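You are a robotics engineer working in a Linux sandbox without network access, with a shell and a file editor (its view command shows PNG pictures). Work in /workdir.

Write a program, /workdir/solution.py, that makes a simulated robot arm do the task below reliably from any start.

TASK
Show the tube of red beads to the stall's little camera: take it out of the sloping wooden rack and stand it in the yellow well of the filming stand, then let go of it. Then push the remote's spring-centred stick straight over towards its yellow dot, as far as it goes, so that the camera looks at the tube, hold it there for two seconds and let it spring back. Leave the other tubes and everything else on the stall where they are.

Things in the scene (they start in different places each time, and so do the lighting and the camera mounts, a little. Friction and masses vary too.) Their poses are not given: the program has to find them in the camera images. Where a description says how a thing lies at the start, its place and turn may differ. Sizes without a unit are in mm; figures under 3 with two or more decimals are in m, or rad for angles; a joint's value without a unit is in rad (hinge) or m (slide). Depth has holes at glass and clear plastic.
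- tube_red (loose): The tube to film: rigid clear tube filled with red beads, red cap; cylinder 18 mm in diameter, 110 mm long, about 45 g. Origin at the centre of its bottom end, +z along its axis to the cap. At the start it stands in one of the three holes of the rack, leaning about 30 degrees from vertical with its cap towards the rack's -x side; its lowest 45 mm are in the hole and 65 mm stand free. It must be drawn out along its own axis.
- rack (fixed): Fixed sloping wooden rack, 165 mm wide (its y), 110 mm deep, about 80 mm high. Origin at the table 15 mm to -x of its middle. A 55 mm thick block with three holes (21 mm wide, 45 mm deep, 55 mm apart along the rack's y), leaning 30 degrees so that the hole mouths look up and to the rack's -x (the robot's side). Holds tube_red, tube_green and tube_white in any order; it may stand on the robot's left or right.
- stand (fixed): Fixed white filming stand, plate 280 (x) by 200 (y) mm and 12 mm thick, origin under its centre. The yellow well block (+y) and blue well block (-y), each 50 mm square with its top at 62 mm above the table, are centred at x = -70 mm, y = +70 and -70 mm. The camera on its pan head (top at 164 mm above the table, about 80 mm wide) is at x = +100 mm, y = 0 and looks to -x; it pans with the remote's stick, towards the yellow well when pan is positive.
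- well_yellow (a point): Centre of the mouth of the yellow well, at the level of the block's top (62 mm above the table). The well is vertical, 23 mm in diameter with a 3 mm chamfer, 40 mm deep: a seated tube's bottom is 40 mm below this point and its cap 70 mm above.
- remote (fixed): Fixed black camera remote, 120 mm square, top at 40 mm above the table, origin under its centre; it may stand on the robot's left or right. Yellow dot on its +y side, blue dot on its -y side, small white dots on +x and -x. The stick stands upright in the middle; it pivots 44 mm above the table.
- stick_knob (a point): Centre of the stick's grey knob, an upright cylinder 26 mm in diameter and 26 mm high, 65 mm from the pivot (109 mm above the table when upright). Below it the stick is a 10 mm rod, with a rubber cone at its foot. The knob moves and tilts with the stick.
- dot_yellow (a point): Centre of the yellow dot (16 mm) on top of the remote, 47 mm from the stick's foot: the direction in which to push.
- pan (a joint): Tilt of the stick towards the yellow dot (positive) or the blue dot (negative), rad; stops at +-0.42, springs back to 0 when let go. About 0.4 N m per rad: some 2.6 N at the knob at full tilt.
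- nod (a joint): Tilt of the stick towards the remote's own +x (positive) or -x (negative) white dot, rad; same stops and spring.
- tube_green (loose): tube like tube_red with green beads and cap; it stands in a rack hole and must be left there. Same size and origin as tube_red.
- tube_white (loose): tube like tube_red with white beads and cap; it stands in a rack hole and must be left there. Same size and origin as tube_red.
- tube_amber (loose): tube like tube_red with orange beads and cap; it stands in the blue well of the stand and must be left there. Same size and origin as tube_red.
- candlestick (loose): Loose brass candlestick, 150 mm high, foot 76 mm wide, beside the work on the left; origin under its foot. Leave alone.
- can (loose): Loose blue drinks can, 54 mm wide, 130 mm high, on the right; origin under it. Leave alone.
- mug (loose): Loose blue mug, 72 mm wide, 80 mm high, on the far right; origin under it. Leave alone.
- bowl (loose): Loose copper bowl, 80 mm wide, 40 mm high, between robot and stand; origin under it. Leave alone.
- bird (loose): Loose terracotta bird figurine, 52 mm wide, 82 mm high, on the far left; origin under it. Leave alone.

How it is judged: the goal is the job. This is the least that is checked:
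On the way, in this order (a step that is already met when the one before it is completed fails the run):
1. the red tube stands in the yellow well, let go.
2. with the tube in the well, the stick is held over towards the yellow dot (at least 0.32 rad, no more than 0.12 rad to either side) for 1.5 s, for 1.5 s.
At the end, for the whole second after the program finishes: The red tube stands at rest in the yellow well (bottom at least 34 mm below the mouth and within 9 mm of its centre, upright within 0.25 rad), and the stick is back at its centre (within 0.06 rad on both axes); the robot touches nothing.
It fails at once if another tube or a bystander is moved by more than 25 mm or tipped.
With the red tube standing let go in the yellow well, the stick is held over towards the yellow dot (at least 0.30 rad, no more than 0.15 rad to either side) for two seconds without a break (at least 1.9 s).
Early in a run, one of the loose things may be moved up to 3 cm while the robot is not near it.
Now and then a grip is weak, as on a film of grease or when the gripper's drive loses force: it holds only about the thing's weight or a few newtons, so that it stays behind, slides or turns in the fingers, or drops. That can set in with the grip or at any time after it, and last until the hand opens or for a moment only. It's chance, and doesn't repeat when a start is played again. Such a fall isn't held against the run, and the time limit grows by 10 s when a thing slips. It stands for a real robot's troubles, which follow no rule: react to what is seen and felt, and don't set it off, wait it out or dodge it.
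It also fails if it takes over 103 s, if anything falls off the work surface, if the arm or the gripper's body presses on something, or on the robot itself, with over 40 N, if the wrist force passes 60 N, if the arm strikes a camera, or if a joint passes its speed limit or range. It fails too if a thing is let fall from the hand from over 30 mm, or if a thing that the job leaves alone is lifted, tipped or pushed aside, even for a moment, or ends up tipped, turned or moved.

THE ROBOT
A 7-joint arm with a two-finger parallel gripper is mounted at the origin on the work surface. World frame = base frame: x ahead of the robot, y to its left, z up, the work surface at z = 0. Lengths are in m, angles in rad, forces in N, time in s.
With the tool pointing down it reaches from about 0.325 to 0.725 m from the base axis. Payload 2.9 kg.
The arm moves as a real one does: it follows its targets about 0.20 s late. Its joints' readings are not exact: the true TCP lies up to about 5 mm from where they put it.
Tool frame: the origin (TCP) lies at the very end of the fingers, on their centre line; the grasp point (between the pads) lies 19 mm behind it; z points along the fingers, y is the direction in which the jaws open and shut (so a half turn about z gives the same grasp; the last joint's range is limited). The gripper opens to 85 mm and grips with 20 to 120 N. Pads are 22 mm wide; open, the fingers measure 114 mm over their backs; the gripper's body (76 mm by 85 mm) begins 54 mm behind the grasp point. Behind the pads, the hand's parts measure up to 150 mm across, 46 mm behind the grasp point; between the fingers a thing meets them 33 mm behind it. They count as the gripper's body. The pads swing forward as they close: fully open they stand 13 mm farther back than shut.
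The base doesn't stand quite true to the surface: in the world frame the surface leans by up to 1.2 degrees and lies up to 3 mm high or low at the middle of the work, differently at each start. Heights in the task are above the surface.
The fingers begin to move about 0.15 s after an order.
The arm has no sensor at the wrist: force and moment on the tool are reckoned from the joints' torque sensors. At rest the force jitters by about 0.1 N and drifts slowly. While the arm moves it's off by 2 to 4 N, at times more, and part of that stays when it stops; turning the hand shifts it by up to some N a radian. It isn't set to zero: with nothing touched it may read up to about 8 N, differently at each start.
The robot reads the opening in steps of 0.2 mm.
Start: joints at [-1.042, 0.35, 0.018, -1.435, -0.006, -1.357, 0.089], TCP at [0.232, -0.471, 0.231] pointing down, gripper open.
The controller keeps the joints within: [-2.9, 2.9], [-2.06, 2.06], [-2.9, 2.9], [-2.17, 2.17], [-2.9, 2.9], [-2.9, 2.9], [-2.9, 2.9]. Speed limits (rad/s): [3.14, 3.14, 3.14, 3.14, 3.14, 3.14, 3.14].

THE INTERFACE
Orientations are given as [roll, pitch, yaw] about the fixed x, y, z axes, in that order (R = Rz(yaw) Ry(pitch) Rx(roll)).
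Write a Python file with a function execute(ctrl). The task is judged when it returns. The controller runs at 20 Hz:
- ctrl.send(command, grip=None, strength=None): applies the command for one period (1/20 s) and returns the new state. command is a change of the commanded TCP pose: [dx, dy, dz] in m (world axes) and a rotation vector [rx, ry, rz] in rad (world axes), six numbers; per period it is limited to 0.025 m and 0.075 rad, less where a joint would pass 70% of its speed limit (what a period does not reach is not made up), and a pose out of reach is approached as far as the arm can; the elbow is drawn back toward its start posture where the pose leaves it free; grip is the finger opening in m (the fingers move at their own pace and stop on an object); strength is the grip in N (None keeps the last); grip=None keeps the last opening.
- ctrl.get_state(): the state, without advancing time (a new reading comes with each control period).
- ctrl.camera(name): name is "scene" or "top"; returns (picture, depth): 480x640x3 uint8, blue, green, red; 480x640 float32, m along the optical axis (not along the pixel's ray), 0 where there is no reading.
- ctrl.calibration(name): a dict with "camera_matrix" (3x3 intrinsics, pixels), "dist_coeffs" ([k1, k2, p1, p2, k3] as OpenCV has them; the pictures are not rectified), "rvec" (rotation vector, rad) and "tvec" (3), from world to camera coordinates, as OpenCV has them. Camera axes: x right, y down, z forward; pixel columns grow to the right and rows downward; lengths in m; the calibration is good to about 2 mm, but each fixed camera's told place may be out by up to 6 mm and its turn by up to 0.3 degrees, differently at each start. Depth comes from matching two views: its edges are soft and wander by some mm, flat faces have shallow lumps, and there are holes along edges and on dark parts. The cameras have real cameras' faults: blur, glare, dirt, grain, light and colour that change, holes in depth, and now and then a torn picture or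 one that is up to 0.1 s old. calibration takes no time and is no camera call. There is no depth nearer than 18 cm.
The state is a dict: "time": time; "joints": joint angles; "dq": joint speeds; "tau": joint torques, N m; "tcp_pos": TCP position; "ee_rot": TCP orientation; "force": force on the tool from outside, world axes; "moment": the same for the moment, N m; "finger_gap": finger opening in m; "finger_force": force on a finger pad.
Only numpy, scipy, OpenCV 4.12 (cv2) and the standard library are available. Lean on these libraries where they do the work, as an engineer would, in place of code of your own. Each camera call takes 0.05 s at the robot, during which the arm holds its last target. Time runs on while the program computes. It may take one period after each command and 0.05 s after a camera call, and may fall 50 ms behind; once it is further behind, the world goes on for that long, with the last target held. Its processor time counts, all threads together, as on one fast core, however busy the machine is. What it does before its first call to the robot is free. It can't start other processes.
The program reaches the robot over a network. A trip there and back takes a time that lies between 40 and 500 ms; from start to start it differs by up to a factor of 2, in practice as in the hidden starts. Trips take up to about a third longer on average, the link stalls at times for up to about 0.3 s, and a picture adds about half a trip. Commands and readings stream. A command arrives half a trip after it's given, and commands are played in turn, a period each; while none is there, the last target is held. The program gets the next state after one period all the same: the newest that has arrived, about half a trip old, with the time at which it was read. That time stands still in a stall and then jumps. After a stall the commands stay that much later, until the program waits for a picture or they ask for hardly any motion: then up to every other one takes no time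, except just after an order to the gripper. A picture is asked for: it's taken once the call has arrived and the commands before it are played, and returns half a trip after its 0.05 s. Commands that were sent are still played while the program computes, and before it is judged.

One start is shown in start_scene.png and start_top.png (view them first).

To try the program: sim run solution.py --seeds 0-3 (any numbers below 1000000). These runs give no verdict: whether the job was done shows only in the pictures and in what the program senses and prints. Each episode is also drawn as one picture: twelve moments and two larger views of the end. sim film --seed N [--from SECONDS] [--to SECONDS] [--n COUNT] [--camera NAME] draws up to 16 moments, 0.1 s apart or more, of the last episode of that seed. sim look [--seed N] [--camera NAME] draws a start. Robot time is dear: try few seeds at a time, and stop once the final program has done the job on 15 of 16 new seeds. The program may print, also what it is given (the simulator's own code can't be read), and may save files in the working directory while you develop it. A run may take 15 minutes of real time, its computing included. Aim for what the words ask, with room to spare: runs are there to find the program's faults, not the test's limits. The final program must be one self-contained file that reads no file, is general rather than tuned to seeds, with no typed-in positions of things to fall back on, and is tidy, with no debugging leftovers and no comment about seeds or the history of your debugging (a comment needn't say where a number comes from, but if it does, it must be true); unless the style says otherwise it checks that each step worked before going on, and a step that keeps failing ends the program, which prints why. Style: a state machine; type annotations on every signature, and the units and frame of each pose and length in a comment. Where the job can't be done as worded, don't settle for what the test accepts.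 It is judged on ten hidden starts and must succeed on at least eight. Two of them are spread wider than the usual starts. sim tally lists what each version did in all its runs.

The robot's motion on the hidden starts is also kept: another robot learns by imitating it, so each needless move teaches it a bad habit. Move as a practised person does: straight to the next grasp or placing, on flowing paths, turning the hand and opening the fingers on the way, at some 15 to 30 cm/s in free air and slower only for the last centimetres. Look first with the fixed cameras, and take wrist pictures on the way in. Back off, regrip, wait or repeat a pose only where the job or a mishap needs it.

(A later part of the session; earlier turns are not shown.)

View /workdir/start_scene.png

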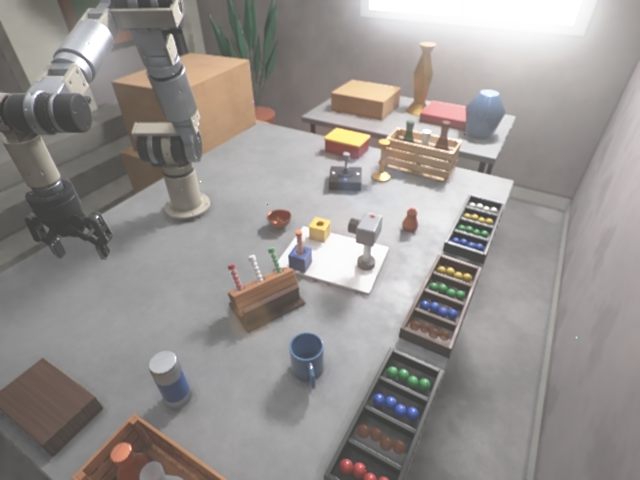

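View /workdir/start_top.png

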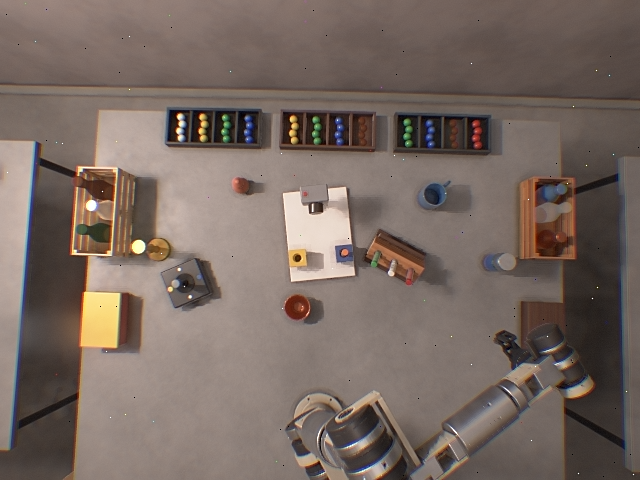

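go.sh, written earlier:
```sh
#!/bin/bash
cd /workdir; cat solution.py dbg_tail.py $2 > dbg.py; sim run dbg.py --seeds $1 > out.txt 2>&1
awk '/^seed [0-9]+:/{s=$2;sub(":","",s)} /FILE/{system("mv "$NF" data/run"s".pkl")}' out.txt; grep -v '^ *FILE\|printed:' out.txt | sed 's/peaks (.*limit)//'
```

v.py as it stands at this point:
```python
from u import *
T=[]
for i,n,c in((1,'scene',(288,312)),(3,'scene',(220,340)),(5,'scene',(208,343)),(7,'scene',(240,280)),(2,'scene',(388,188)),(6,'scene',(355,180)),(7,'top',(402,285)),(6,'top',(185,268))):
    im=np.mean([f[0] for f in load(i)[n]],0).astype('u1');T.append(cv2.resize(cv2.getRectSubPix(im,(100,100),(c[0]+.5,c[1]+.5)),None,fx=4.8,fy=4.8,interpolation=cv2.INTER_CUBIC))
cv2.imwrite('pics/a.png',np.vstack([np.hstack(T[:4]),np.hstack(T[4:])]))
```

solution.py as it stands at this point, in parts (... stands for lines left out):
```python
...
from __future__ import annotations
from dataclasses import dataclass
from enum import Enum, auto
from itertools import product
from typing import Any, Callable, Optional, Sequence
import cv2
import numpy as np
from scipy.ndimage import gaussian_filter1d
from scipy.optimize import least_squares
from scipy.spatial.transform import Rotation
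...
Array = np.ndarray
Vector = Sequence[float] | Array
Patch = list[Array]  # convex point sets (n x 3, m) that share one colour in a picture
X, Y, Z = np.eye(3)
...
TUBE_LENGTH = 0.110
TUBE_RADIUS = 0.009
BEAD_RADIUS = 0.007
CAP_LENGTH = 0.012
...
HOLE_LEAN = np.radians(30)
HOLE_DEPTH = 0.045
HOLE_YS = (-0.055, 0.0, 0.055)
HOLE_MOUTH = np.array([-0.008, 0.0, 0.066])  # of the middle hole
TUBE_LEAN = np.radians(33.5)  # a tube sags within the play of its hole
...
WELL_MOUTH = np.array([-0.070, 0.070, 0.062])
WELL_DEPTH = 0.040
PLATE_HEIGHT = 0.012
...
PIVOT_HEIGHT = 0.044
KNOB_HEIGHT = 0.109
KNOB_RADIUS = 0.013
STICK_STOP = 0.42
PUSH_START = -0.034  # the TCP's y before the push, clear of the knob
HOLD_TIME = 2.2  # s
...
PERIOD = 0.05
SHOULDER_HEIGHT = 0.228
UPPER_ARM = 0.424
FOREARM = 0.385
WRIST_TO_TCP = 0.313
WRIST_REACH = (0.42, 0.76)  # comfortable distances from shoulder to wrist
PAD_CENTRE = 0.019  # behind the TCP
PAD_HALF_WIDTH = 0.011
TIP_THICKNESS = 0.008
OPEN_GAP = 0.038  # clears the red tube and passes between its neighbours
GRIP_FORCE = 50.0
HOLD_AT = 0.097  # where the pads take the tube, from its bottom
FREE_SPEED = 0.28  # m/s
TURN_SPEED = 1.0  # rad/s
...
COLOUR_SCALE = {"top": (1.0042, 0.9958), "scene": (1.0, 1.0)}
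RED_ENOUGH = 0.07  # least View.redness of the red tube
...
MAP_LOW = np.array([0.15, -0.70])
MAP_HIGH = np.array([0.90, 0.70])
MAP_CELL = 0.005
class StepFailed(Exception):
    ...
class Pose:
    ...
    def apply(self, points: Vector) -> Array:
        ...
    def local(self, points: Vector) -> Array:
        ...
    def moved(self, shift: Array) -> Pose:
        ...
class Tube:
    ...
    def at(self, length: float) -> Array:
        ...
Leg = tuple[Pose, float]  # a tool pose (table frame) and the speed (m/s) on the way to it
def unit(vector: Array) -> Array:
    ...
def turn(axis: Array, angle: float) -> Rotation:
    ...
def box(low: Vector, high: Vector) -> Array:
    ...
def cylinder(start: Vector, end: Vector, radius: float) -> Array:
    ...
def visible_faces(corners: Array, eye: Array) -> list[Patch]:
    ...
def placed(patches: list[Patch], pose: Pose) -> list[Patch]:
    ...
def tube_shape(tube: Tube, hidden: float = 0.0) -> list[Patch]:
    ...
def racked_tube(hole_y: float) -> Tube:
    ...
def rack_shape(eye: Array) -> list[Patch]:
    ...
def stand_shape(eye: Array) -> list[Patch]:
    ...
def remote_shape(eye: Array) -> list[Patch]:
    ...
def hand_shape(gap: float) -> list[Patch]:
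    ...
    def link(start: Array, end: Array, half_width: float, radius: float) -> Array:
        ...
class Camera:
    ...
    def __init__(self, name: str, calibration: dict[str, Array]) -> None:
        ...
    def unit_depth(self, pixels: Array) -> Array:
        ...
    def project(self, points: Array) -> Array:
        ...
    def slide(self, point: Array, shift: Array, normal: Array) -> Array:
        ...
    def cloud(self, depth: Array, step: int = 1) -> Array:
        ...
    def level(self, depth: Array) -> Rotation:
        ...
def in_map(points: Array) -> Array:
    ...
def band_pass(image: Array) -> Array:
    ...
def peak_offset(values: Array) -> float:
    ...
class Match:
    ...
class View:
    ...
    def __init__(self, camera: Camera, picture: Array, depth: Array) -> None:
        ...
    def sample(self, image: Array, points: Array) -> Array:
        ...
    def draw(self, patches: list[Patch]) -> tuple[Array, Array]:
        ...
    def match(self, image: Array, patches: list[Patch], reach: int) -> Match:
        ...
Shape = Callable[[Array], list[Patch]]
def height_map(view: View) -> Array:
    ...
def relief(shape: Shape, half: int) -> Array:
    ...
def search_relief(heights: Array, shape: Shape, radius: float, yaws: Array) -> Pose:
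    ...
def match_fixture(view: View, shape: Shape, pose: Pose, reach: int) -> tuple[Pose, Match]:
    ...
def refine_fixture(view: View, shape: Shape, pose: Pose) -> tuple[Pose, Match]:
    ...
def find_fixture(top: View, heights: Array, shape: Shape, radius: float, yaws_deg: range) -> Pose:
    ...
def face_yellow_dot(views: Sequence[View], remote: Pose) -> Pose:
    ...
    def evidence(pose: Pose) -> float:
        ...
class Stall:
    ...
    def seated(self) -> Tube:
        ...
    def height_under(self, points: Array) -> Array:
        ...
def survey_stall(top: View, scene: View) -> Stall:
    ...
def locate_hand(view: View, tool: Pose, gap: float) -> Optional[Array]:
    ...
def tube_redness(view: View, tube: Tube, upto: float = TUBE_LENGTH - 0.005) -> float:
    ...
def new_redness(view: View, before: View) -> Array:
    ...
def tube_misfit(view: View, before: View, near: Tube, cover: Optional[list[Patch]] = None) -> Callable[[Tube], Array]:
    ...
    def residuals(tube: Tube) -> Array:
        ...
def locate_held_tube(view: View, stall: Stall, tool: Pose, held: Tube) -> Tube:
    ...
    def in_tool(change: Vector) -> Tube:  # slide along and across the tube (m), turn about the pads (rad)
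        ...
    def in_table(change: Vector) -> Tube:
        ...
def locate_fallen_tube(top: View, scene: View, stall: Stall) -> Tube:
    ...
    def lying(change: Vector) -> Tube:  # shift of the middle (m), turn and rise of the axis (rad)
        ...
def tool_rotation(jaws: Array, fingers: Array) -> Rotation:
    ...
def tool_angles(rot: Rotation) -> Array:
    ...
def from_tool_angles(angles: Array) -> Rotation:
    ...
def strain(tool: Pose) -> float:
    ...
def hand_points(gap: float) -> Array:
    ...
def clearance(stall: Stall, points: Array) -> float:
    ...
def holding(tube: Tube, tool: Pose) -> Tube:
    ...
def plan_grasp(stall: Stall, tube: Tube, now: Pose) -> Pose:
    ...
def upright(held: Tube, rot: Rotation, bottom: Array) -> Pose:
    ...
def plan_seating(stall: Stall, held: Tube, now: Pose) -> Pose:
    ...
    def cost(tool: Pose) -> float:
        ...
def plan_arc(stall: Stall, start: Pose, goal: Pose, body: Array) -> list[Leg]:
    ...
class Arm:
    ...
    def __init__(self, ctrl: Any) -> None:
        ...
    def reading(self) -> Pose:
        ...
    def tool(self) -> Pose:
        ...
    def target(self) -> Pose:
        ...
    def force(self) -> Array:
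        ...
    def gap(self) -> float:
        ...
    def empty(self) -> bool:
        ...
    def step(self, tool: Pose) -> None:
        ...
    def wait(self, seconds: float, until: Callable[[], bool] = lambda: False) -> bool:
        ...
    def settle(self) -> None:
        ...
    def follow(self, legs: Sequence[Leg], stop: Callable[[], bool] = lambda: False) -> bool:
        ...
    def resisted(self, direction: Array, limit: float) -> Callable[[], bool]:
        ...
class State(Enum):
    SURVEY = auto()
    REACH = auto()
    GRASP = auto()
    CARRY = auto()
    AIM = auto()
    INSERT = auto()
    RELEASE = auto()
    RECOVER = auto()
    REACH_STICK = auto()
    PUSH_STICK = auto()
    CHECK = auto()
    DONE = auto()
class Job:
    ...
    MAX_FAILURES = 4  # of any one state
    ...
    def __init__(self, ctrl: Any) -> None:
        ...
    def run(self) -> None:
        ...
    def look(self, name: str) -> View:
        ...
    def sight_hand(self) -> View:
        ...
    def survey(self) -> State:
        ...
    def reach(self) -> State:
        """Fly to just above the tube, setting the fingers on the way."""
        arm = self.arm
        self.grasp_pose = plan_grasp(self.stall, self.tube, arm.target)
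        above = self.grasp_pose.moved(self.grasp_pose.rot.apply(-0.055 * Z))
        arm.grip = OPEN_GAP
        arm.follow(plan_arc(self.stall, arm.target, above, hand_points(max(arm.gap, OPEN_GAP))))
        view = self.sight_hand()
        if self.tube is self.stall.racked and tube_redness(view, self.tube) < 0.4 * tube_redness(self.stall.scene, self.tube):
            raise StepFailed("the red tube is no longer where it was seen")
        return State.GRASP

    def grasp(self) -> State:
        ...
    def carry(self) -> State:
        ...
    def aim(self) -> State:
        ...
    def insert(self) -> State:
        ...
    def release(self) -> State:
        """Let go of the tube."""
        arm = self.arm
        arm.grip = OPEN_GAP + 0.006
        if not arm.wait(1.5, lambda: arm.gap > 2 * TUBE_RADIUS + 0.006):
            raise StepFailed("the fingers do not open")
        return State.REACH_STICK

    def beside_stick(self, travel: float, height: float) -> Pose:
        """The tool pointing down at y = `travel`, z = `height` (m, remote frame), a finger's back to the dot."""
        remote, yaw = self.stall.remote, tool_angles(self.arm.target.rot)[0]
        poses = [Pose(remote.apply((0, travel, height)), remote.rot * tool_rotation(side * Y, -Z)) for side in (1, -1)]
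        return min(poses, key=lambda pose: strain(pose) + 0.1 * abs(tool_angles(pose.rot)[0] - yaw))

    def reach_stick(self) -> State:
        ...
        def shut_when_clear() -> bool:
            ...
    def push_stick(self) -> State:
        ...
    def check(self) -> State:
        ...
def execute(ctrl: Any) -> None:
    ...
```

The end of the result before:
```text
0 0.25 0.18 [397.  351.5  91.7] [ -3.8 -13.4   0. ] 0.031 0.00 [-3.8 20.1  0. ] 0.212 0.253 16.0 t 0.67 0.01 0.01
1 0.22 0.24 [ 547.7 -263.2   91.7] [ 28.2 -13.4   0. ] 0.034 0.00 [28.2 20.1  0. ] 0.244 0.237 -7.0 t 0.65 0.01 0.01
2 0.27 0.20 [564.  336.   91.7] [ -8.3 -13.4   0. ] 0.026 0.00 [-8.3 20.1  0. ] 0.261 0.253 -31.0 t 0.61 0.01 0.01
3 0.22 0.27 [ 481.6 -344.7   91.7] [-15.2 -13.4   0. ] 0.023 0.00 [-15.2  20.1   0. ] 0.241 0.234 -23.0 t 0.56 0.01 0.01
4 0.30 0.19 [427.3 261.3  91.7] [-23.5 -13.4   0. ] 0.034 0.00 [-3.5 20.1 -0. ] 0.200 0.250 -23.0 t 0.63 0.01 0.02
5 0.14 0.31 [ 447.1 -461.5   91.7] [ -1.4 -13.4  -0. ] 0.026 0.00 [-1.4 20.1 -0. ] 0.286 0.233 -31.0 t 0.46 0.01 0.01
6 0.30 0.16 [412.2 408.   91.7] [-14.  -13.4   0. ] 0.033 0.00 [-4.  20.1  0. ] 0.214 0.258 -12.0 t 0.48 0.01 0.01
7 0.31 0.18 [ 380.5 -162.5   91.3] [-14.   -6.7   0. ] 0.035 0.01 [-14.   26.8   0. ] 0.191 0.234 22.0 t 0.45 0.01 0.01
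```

```bash
cd /workdir; python3 - <<'E'
s=open('solution.py').read()
assert 'def recover' not in s
s=s.replace("    def beside_stick(",'''    def recover(self) -> State:
        """With an empty hand, find the tube again: in its hole, in the well, or wherever it fell."""
        arm, stall = self.arm, self.stall
        arm.grip = OPEN_GAP
        if np.linalg.norm(arm.target.pos - stall.racked.at(TUBE_LENGTH)) < 0.25:
            if self.still_racked(self.look("scene")):
                self.tube = stall.racked
                return State.REACH
        clear = arm.target.moved(max(0.16 - arm.target.pos[2], 0) * Z)
        arm.follow([(clear, 0.15)] + plan_arc(stall, clear, self.lookout, hand_points(OPEN_GAP)))
        top, scene = self.look("top"), self.look("scene")
        if min(tube_redness(view, stall.seated) for view in (top, scene)) > RED_ENOUGH:
            return State.REACH_STICK
        self.tube = stall.racked if self.still_racked(scene) else locate_fallen_tube(top, scene, stall)
        return State.REACH

    def still_racked(self, scene: View) -> bool:
        return tube_redness(scene, self.stall.racked) > 0.5 * tube_redness(self.stall.scene, self.stall.racked)

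    def beside_stick(''')
s=s.replace("and tube_redness(view, self.tube) < 0.4 * tube_redness(self.stall.scene, self.tube):","and not self.still_racked(view):")
open('solution.py','w').write(s)
E
cat > lg.py <<'E'
import pickle,sys,numpy as np
np.set_printoptions(suppress=True,precision=1,linewidth=170,floatmode='fixed')
d=pickle.load(open(f'data/run{sys.argv[1]}.pkl','rb'));k=int(sys.argv[2])
for nm in sys.argv[3:]:
    L=[l for l in d['log'] if l[0]==nm];f0=L[0][4]['force'];print(nm)
    o,R=(d['remote'] if 'PUSH' in nm else (L[-1][1],np.eye(3)))
    for n,t,p,g,s in L[::k]: print('%.2f'%s['time'],(t-o)@R*1000,(p-o)@R*1000,(s['force']-f0)@R,'%.1f %.0f'%(s['finger_gap']*1000,s['finger_force']))
E
./go.sh 0-1; python3 lg.py 0 3 GRASP CARRY INSERT PUSH_STICK
```

```text
seed 0: ran (27.85 s, 0.42 s of it while the program computed)
  : {'wrist_N': 9.37, 'joint_speed': 0.45}
    [SURVEY 0.0] r0.00 r0.00 r0.02 r0.03 r0.25 r0.19 r0.25 r0.19 [REACH 1.1]   hand [-4.5  2.3  1.2] ang [ -4.4 -13.8  -0.3] q0.23
    r0.19 r0.19 [GRASP 6.1] [CARRY 8.0] [AIM 11.0]   hand [3.5 2.4 0.4] ang [-4.1 20.3 -0. ] q0.40
      held d [ 0. -0. -0.] turn 0.0
    [INSERT 12.4] r0.09 [RELEASE 15.2] [REACH_STICK 15.7]   hand [-1.3 -3.  -3.7] ang [15.9 -0.4  0.1] q0.39
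    r0.19 [PUSH_STICK 19.1] [CHECK 25.6] r0.19 Done: the red tube stands in the yellow well and has been shown to the camera.
seed 1: ran (25.22 s, 0.42 s of it while the program computed)
  : {'wrist_N': 9.14, 'joint_speed': 0.46}
    [SURVEY 0.0] r0.01 r0.00 r0.21 r0.24 r0.03 r0.00 r0.21 r0.24 [REACH 0.9]   hand [ 2.9 -0.1 -0.4] ang [ 28.3 -13.5  -0.2] q0.29
    r0.24 r0.24 [GRASP 4.5] [CARRY 6.3] [AIM 9.4]   hand [ 0.4 -0.2  3.1] ang [28.1 20.1  0.1] q0.30
      held d [-2.  -1.1 -5.7] turn -1.4
    [INSERT 10.9] r0.12 [RELEASE 13.6] [REACH_STICK 14.1]   hand [-4.6 -1.6 -3. ] ang [-6.8 -0.   0. ] q0.20
    r0.19 [PUSH_STICK 16.7] [CHECK 22.9] r0.18 Done: the red tube stands in the yellow well and has been shown to the camera.
seed 0 drawn, picture: /workdir/pics/film_11_0.png
seed 1 drawn, picture: /workdir/pics/film_11_1.png
2 run
GRASP
6.10 [-21.3  -1.3  57.7] [-21.3  -1.2  57.7] [0.0 0.0 0.0] 38.0 0
6.27 [-20.9  -1.2  57.1] [-21.3  -1.3  57.8] [ 0.0 -0.1 -0.1] 38.0 0
6.42 [-18.3  -0.8  53.0] [-21.3  -1.3  57.7] [-0.0 -0.1 -0.0] 38.0 0
6.55 [-13.1  -0.0  44.3] [-21.1  -1.2  57.5] [-0.1 -0.1  0.1] 38.0 0
6.70 [-8.6  0.4 34.2] [-19.9  -0.9  55.6] [0.1 0.7 0.1] 38.0 0
6.86 [-5.7  0.4 24.0] [-16.5  -0.3  50.1] [-0.7  1.2 -0.2] 38.0 0
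7.02 [-3.3  0.2 13.8] [-11.8   0.2  40.9] [-0.7  1.0 -0.2] 38.0 0
7.17 [-1.2  0.1  5.0] [-8.0  0.9 31.0] [-0.5  1.5  0.7] 38.0 0
7.33 [-0.2  0.0  0.7] [-4.8  2.3 22.0] [ 0.4  0.7 -0.2] 38.0 0
7.47 [-0.0  0.0  0.0] [-2.3  2.8 12.7] [ 1.5  0.0 -0.6] 38.0 0
7.61 [ 0.0 -0.0 -0.0] [-2.4  3.4  5.3] [ 1.9  1.0 -0.3] 38.0 0
7.78 [ 0.0 -0.0 -0.0] [-0.3  1.1  1.5] [ 2.3  2.0 -0.7] 38.0 0
7.91 [ 0.0 -0.0 -0.0] [-0.7 -0.4 -0.3] [ 2.6  1.9 -0.3] 36.6 0
8.04 [0.0 0.0 0.0] [-1.4 -1.1 -1.4] [0.2 2.1 3.1] 17.3 21
CARRY
8.12 [-94.9 376.8 -84.6] [-96.3 376.2 -85.8] [0.0 0.0 0.0] 16.9 49
8.26 [-95.2 376.8 -84.1] [-96.2 376.2 -85.6] [-0.3  0.0 -1.1] 16.9 49
8.42 [-97.6 377.0 -80.4] [-95.9 376.3 -85.4] [-1.4 -0.3 -1.3] 16.9 49
8.57 [-102.6  377.4  -72.9] [-95.8 376.5 -85.2] [-1.7 -0.3 -2.0] 16.9 49
8.70 [-108.4  377.8  -64.2] [-96.2 376.8 -84.4] [-2.0 -0.9 -2.1] 16.9 49
8.87 [-114.3  378.2  -55.1] [-98.3 376.9 -81.7] [-0.4 -0.7 -1.2] 16.9 49
9.03 [-121.9  378.7  -43.6] [-103.5  377.4  -72.6] [-2.1 -2.3 -1.1] 16.9 49
9.18 [-131.6  378.3  -26.5] [-109.2  378.0  -63.0] [-1.8 -1.8 -0.6] 16.9 49
9.32 [-135.1  367.9   -5.4] [-115.0  378.4  -53.4] [-1.3 -1.8  0.6] 16.9 49
9.45 [-126.5  339.6   12.6] [-122.3  378.8  -42.1] [-1.5 -1.9 -0.7] 16.9 49
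9.62 [-112.7  302.3   23.2] [-131.5  376.4  -22.8] [-1.7 -2.1 -0.7] 16.9 49
9.72 [-98.2 263.5  29.4] [-133.7  368.8   -8.4] [-1.9 -2.6 -0.4] 16.9 49
9.91 [-83.6 224.3  33.2] [-124.6  336.8   12.4] [-1.8 -2.1  2.4] 16.9 49
10.06 [-68.9 185.0  35.2] [-111.4  300.9   22.9] [-1.9 -0.8  1.1] 16.9 49
10.21 [-54.3 145.7  35.6] [-96.8 262.8  32.3] [-1.8 -1.8  0.8] 16.9 49
10.38 [-39.6 106.4  34.0] [-80.7 219.7  37.0] [-2.0 -1.3  2.1] 16.9 49
10.51 [-25.1  67.3  29.6] [-67.1 185.4  38.8] [-2.5 -0.3  1.9] 16.9 49
10.68 [-11.5  30.9  19.9] [-50.0 142.1  39.0] [-1.4 -2.0  2.5] 16.9 49
10.82 [-2.6  7.1  6.7] [-35.1 102.9  36.9] [-2.3 -1.5  4.1] 16.9 49
10.97 [-0.1  0.3  0.5] [-20.7  63.4  31.5] [-1.1 -1.6  2.3] 16.9 49
INSERT
12.46 [ 3.4  2.3 71.6] [ 3.4  2.3 71.9] [0.0 0.0 0.0] 16.9 49
12.62 [ 3.2  2.2 70.9] [ 3.3  2.4 72.9] [ 0.4  0.1 -0.0] 16.9 49
12.78 [ 2.4  1.6 66.1] [ 3.3  2.4 73.3] [0.5 0.3 0.0] 16.9 49
12.91 [ 0.9  0.6 56.7] [ 2.9  2.4 73.2] [0.7 0.1 0.2] 16.9 49
13.04 [ 0.1  0.1 47.8] [ 2.7  2.1 71.0] [ 1.0 -0.3  0.7] 16.9 49
13.22 [-0.0  0.0 41.6] [ 1.7  1.2 63.9] [ 0.8 -0.6  1.0] 16.9 49
13.38 [-0.0  0.0 37.2] [ 0.9  0.6 57.1] [-0.5 -0.8  0.9] 16.9 49
13.48 [-0.0  0.0 33.4] [ 0.8  0.3 52.7] [-1.5 -0.3  1.4] 16.9 49
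13.66 [-0.0  0.0 29.3] [ 0.4  0.2 44.4] [-0.8 -1.2  0.7] 16.9 49
13.82 [-0.0  0.0 23.6] [ 0.2  0.1 38.8] [-0.0 -0.9  0.9] 16.9 49
13.97 [-0.0  0.0 16.4] [ 0.2  0.1 34.1] [-1.2 -0.2  1.7] 16.9 49
14.09 [-0.0  0.0  9.0] [ 0.2  0.1 30.4] [-1.0  0.0  1.4] 16.9 49
14.22 [-0.0  0.0  2.9] [ 0.2  0.1 25.3] [-1.1  0.2  1.7] 16.9 49
14.41 [-0.0  0.0  0.3] [ 0.1  0.1 16.9] [-0.5 -0.7  1.6] 16.9 49
14.57 [-0.0  0.0 -0.0] [ 0.1  0.1 10.0] [-1.0 -1.2  1.4] 16.9 49
14.72 [-0.0  0.0 -0.0] [0.1 0.1 4.8] [-0.7 -0.9  0.5] 16.9 49
PUSH_STICK
19.16 [ -0.4 -35.6 147.3] [  0.1 -35.4 147.3] [0.0 0.0 0.0] 0.0 0
19.30 [ -0.4 -35.5 146.4] [ -0.5 -35.8 147.3] [-0.4  0.3 -0.3] 0.0 0
19.44 [ -0.3 -35.0 140.2] [ -1.3 -36.3 147.4] [-0.2  0.3 -0.6] 0.0 0
19.57 [ -0.1 -34.2 127.4] [ -1.6 -36.9 147.4] [ 0.4  0.4 -0.2] 0.0 0
19.72 [ -0.0 -33.0 114.4] [ -0.9 -38.1 146.5] [0.4 0.2 0.6] 0.0 0
19.90 [  0.0 -28.7 108.0] [ -1.6 -37.0 135.6] [-0.0  0.5  0.7] 0.0 0
20.06 [  0.0 -21.7 107.0] [ -0.6 -34.6 121.8] [0.5 1.6 0.9] 0.0 0
20.21 [  0.0 -14.2 107.0] [ -1.3 -31.9 112.1] [0.1 1.4 0.9] 0.0 0
20.35 [  0.0  -6.7 107.0] [ -2.1 -26.5 104.2] [-0.0 -0.6  0.5] -0.0 0
20.50 [  0.0  -0.1 107.0] [ -3.1 -20.9 104.1] [ 1.2 -2.5 -1.3] -0.0 1
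20.66 [  0.0   3.3 107.0] [ -4.6 -14.5 105.5] [ 2.5 -3.9 -2.8] -0.0 2
20.79 [  0.0   3.9 107.0] [ -5.8  -9.3 106.7] [ 1.6 -5.2 -3.0] -0.0 2
20.96 [  0.0   3.9 107.0] [ -5.8  -4.6 107.5] [ 1.1 -6.4 -3.5] -0.0 3
21.12 [  0.0   4.1 107.0] [ -5.9  -2.6 107.6] [ 0.9 -6.7 -3.2] -0.0 3
21.21 [  0.0   4.8 107.0] [ -6.0  -2.2 107.5] [ 1.0 -6.8 -3.1] -0.0 3
21.38 [  0.0   5.7 107.0] [ -6.1  -1.9 107.5] [ 1.0 -6.8 -3.0] -0.0 3
21.54 [  0.0   6.6 107.0] [ -6.2  -1.5 107.4] [ 1.3 -6.7 -1.9] -0.0 3
21.68 [  0.0   7.5 107.0] [ -6.2  -0.9 107.5] [ 1.3 -7.0 -3.8] -0.0 3
21.83 [  0.0   8.4 107.0] [ -6.2  -0.1 107.7] [ 1.4 -6.8 -3.0] -0.0 3
21.99 [  0.0   9.0 107.0] [ -6.1   0.7 107.6] [ 1.2 -7.2 -3.5] -0.0 3
22.14 [  0.0   9.0 107.0] [ -6.2   1.4 107.8] [ 1.3 -7.2 -3.0] -0.0 3
22.15 [  0.0   9.0 107.0] [ -6.3   1.4 107.8] [ 1.2 -7.2 -3.1] -0.0 3
22.46 [  0.0   9.0 107.0] [ -6.3   2.4 107.8] [ 1.4 -7.1 -3.1] -0.0 3
22.59 [  0.0   9.0 107.0] [ -6.4   2.4 107.8] [ 1.4 -7.2 -3.1] -0.0 3
22.69 [  0.0   9.0 107.0] [ -6.4   2.5 107.8] [ 1.4 -7.2 -3.2] -0.0 3
22.91 [  0.0   9.0 107.0] [ -6.4   2.5 107.8] [ 1.4 -7.2 -3.3] -0.0 3
23.06 [  0.0   9.0 107.0] [ -6.5   2.5 107.8] [ 1.4 -7.3 -3.2] -0.0 3
23.21 [  0.0   9.0 107.0] [ -6.4   2.5 107.8] [ 1.4 -7.3 -3.3] -0.0 3
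23.29 [  0.0   9.0 107.0] [ -6.5   2.5 107.8] [ 1.4 -7.2 -3.3] -0.0 3
23.51 [  0.0   9.0 107.0] [ -6.5   2.5 107.8] [ 1.4 -7.3 -3.2] -0.0 3
23.63 [  0.0   9.0 107.0] [ -6.5   2.5 107.8] [ 1.4 -7.3 -3.3] -0.0 3
23.79 [  0.0   9.0 107.0] [ -6.5   2.5 107.8] [ 1.4 -7.3 -3.3] -0.0 3
23.94 [  0.0   9.0 107.0] [ -6.5   2.5 107.8] [ 1.5 -7.3 -3.3] -0.0 3
24.06 [  0.0   9.0 107.0] [ -6.5   2.6 107.8] [ 1.4 -7.3 -3.4] -0.0 3
24.06 [  0.0   8.8 107.0] [ -6.5   2.6 107.8] [ 1.4 -7.3 -3.4] -0.0 3
24.40 [  0.0   6.1 107.2] [ -6.5   2.5 107.8] [ 1.4 -7.4 -3.4] -0.0 3
24.50 [  0.0  -1.7 107.8] [ -6.5   2.6 107.8] [ 1.4 -7.4 -3.4] -0.0 3
24.67 [  0.0 -11.9 108.7] [ -6.5   2.5 107.8] [ 1.4 -7.3 -3.4] -0.0 3
24.86 [  0.0 -21.8 111.3] [ -6.3   2.0 108.2] [ 0.7 -5.8 -3.3] -0.0 3
24.98 [  0.0 -28.6 123.4] [ -5.7  -2.7 111.1] [ 0.5 -4.6 -2.7] -0.0 2
25.15 [  0.0 -31.6 146.7] [ -4.5 -10.5 111.6] [ 0.2 -2.4 -2.6] -0.0 2
25.31 [ -0.0 -33.2 168.4] [ -1.8 -18.1 112.3] [-0.6 -0.1 -1.9] -0.0 1
25.43 [  0.0 -33.9 177.8] [ -1.1 -23.9 118.5] [ 0.7  0.8 -0.9] -0.0 0
```

```bash
cd /workdir; cat > sh.py <<'E'
import pickle,sys,cv2,numpy as np
np.set_printoptions(suppress=True,precision=1,linewidth=170)
rows=[]
for sd in sys.argv[1:]:
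    d=pickle.load(open(f'data/run{sd}.pkl','rb'));T=[];c=d['cal']['scene'];ex=list(d['ex'])
    for nm,n,(im,dep),st in d['shots']:
        if nm=='SURVEY' or n=='top': continue
        uv=cv2.projectPoints(st['tcp_pos'][None]-[0,0,.02],c['rvec'],c['tvec'],c['camera_matrix'],c['dist_coeffs'])[0].ravel().round()
        t=cv2.resize(cv2.getRectSubPix(im,(95,95),tuple(uv)),None,fx=4,fy=4,interpolation=cv2.INTER_CUBIC)
        if nm=='AIM' and ex:
            for p in ex.pop(0): cv2.circle(t,np.int32((p-uv+47.5)*4),2,(0,255,0),-1)
        cv2.putText(t,sd+nm,(3,15),0,.5,(255,0,0));T.append(t)
    T+=[T[0]*0]*(-len(T)%5);rows+=[np.hstack(T[i:i+5]) for i in range(0,len(T),5)]
cv2.imwrite('pics/a.png',np.vstack(rows))
E
python3 sh.py 0 1; python3 lg.py 1 4 GRASP INSERT PUSH_STICK; python3 -c "
import pickle,numpy as np
np.set_printoptions(suppress=True,precision=1)
for i in '01':
  d=pickle.load(open('data/run%s.pkl'%i,'rb'));print(pickle.load(open('data/s%s.pkl'%i,'rb'))['st']['tcp_pos']*1e3,[s[3]['tcp_pos']*1e3 for s in d['shots'][:2]])
  for nm in('REACH','AIM','REACH_STICK'):
    L=[l for l in d['log'] if l[0]==nm];s=[s for s in d['shots'] if s[0]==nm][0][3]
    print(nm,[(l[2]-l[1])*1e3 for l in L[-13::3]],(L[-1][2]-L[-1][1]+s['tcp_pos']-L[-1][4]['tcp_pos'])*1e3)
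"
```

View /workdir/pics/a.png

View /workdir/pics/film_11_0.png

```text
GRASP
4.49 [-7.9 -6.1 53.4] [-8.0 -6.0 53.4] [0.0 0.0 0.0] 38.0 0
4.70 [-7.9 -5.9 51.7] [-8.2 -6.0 53.4] [-0.2 -0.1  0.0] 38.0 0
4.89 [-7.7 -4.7 41.6] [-8.3 -6.0 53.3] [ 0.0 -0.0  0.3] 38.0 0
5.10 [-5.7 -3.1 27.6] [-8.5 -5.6 51.0] [0.1 0.1 0.8] 38.0 0
5.29 [-2.9 -1.6 14.0] [-6.3 -5.5 42.7] [0.5 0.2 1.7] 38.0 0
5.50 [-0.6 -0.3  3.0] [-5.3 -3.2 27.4] [ 0.4 -1.1  2.3] 38.0 0
5.69 [-0.0 -0.0  0.1] [-3.2 -1.5 14.2] [-0.1 -0.8  2.3] 38.0 0
5.88 [-0.0  0.0 -0.0] [-1.3 -0.3  4.3] [-0.1 -1.5  2.1] 38.0 0
6.10 [-0.0  0.0 -0.0] [-0.6  0.1  0.6] [-0.4 -1.3  2.3] 38.0 0
6.29 [-0.0  0.0 -0.0] [-1.0  0.3 -0.4] [-0.8 -1.3  2.8] 21.0 0
INSERT
10.93 [-0.3 -0.2 70.5] [-0.3 -0.2 70.5] [0.0 0.0 0.0] 16.7 49
11.12 [-0.2 -0.2 68.8] [-0.3 -0.2 70.5] [ 0.1  0.1 -0.0] 16.7 49
11.32 [-0.1 -0.1 58.8] [-0.3 -0.2 70.4] [ 0.1 -0.0  0.1] 16.7 49
11.52 [-0.0 -0.0 46.9] [ 1.7  0.6 69.2] [ 0.5 -0.3  0.4] 16.7 49
11.73 [-0.0 -0.0 39.4] [ 1.2  0.5 58.5] [ 0.6 -0.4 -1.2] 16.7 49
11.94 [-0.0 -0.0 34.2] [ 0.4  0.2 46.9] [ 0.4 -1.4 -0.9] 16.7 49
12.13 [-0.0 -0.0 28.7] [ 0.1  0.1 39.7] [ 0.5 -1.5 -0.5] 16.7 49
12.28 [-0.0 -0.0 20.4] [ 0.1  0.0 35.4] [ 0.3 -1.0 -0.1] 16.7 49
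12.48 [-0.0 -0.0 10.5] [ 0.0  0.0 29.8] [ 0.4 -0.4  2.7] 16.7 49
12.73 [-0.0 -0.0  2.4] [-0.0  0.2 19.6] [-0.6  0.5  1.7] 16.7 49
12.94 [-0.0 -0.0  0.1] [0.0 0.2 9.7] [-0.2  1.0  0.6] 16.7 49
13.12 [-0.0 -0.0 -0.0] [-0.0  0.3  3.3] [0.1 0.5 0.6] 16.7 49
PUSH_STICK
16.71 [ -4.0 -36.5 146.4] [ -4.0 -36.5 146.4] [0.0 0.0 0.0] 0.0 0
16.93 [ -3.5 -36.1 144.4] [ -3.8 -36.5 146.2] [-0.1  0.0 -0.0] 0.0 0
17.10 [ -1.1 -34.6 131.7] [ -3.7 -36.4 146.2] [-0.1 -0.1  0.1] 0.0 0
17.34 [ -0.0 -33.0 114.3] [ -3.0 -33.6 142.3] [-0.2  0.5 -0.6] 0.0 0
17.52 [  0.0 -26.4 107.3] [ -1.0 -32.4 130.5] [ 1.1  0.3 -0.4] 0.0 0
17.73 [  0.0 -16.6 107.0] [ -0.2 -31.8 115.2] [ 0.8  1.9 -1.1] 0.0 0
17.93 [  0.0  -6.6 107.0] [ -1.1 -29.2 106.0] [ 0.6  2.0 -0.7] 0.0 0
18.12 [  0.0   1.5 107.0] [  0.1 -18.9 105.9] [ 0.6 -1.2  1.4] -0.0 1
18.33 [  0.0   3.8 107.0] [  3.1 -11.0 106.3] [-0.4 -3.8  2.2] -0.0 2
18.54 [  0.0   3.9 107.0] [  3.4  -4.2 106.2] [-0.5 -5.2  1.0] -0.0 3
18.73 [  0.0   4.3 107.0] [  3.1  -1.7 106.0] [ 0.1 -6.2  0.3] -0.0 3
18.93 [  0.0   5.4 107.0] [  3.2  -1.3 106.0] [ 0.2 -6.4  0.3] -0.0 3
19.14 [  0.0   6.6 107.0] [  3.2  -0.8 105.9] [ 0.2 -6.8  0.2] -0.0 3
19.34 [  0.0   7.5 107.0] [  3.3  -0.1 105.9] [ 0.4 -6.9 -0.1] -0.0 3
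19.52 [  0.0   7.5 107.0] [  3.3   0.8 105.8] [ 0.5 -7.6 -0.4] -0.0 3
19.74 [  0.0   7.5 107.0] [  3.2   1.5 105.7] [ 0.2 -7.8 -0.4] -0.0 3
19.93 [  0.0   7.5 107.0] [  3.2   1.7 105.7] [ 0.2 -7.9 -0.5] -0.0 3
20.14 [  0.0   7.5 107.0] [  3.1   1.8 105.7] [ 0.2 -7.9 -0.6] -0.0 3
20.34 [  0.0   7.5 107.0] [  3.1   1.8 105.6] [ 0.2 -7.9 -0.7] -0.0 3
20.53 [  0.0   7.5 107.0] [  3.0   1.9 105.7] [ 0.3 -8.0 -0.7] -0.0 3
20.73 [  0.0   7.5 107.0] [  3.0   1.9 105.7] [ 0.3 -8.2 -0.6] -0.0 3
20.94 [  0.0   7.5 107.0] [  3.0   2.0 105.6] [ 0.3 -8.1 -0.7] -0.0 3
21.12 [  0.0   7.5 107.0] [  3.0   2.0 105.6] [ 0.3 -8.3 -0.7] -0.0 3
21.28 [  0.0   7.5 107.0] [  3.0   2.0 105.6] [ 0.4 -8.2 -0.8] -0.0 3
21.54 [  0.0   7.4 107.0] [  3.0   2.0 105.6] [ 0.4 -8.2 -0.8] -0.0 3
21.73 [  0.0   4.6 107.2] [  3.0   2.1 105.6] [ 0.3 -8.3 -0.8] -0.0 3
21.94 [  0.0  -6.5 108.2] [  3.0   2.1 105.6] [ 0.4 -8.3 -0.8] -0.0 3
22.14 [  0.0 -20.0 110.4] [  3.1   0.7 105.5] [ 0.5 -6.1  4.2] -0.0 3
22.33 [  0.0 -29.2 126.4] [  2.8  -7.3 106.2] [ 1.4 -3.8  3.3] -0.0 2
22.54 [  0.0 -32.5 158.2] [ -2.7 -15.8 108.6] [ 1.4 -0.9 -2.4] -0.0 1
22.74 [  0.0 -33.9 177.0] [ -4.3 -23.6 126.1] [ 1.9  1.3 -1.4] 0.0 0
[ 236.1 -466.4  228.3] [array([ 236.1, -466.4,  228.4]), array([ 236.1, -466.4,  228.4])]
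REACH [array([ -7.5, -14.3,   8.1]), array([-3.9, -9.7,  4.8]), array([-3.3, -6.7,  4.1]), array([-4.4, -4.5,  3.5]), array([-4.3, -4.5,  3.2])] [-4.1 -4.5  3. ]
AIM [array([-1.1,  3.5,  6.6]), array([0. , 0.9, 2.1]), array([0.4, 1.5, 0.9]), array([1. , 3.4, 0.6]), array([1.5, 2.1, 0.3])] [-0.2 -0.  -1.8]
REACH_STICK [array([ 3.2, 71.7, 27.1]), array([-1.4, 28.2, 19. ]), array([-9.4,  2.1, 12.7]), array([-1.8,  1. ,  6.1]), array([4.5, 5.7, 3.7])] [1.3 1.3 1.9]
[ 232.1 -471.1  231. ] [array([ 231.9, -471.1,  231.1]), array([ 232. , -471.1,  231. ])]
REACH [array([-2.8,  0.9,  4.7]), array([-0.2,  1.9,  2.3]), array([-0.5, -0.1,  1. ]), array([-1.8, -3.4,  0.5]), array([-1. , -2.2,  0.4])] [0.4 0.  0.3]
AIM [array([-1.5,  1.8,  4.3]), array([-0.9,  0.3,  1.2]), array([-0.4, -1.1,  0.4]), array([-0.3, -0.7,  0.2]), array([-0.4, -0.3,  0.1])] [-0.4  0.1 -0.1]
REACH_STICK [array([ 12.9, -80.7,  16.8]), array([  7.1, -43.4,  16.3]), array([  0.8, -21.2,  12.5]), array([-2.4, -2.4,  5.8]), array([-1.1, -0.4,  2.9])] [ 0.2 -0.4  0.4]
```

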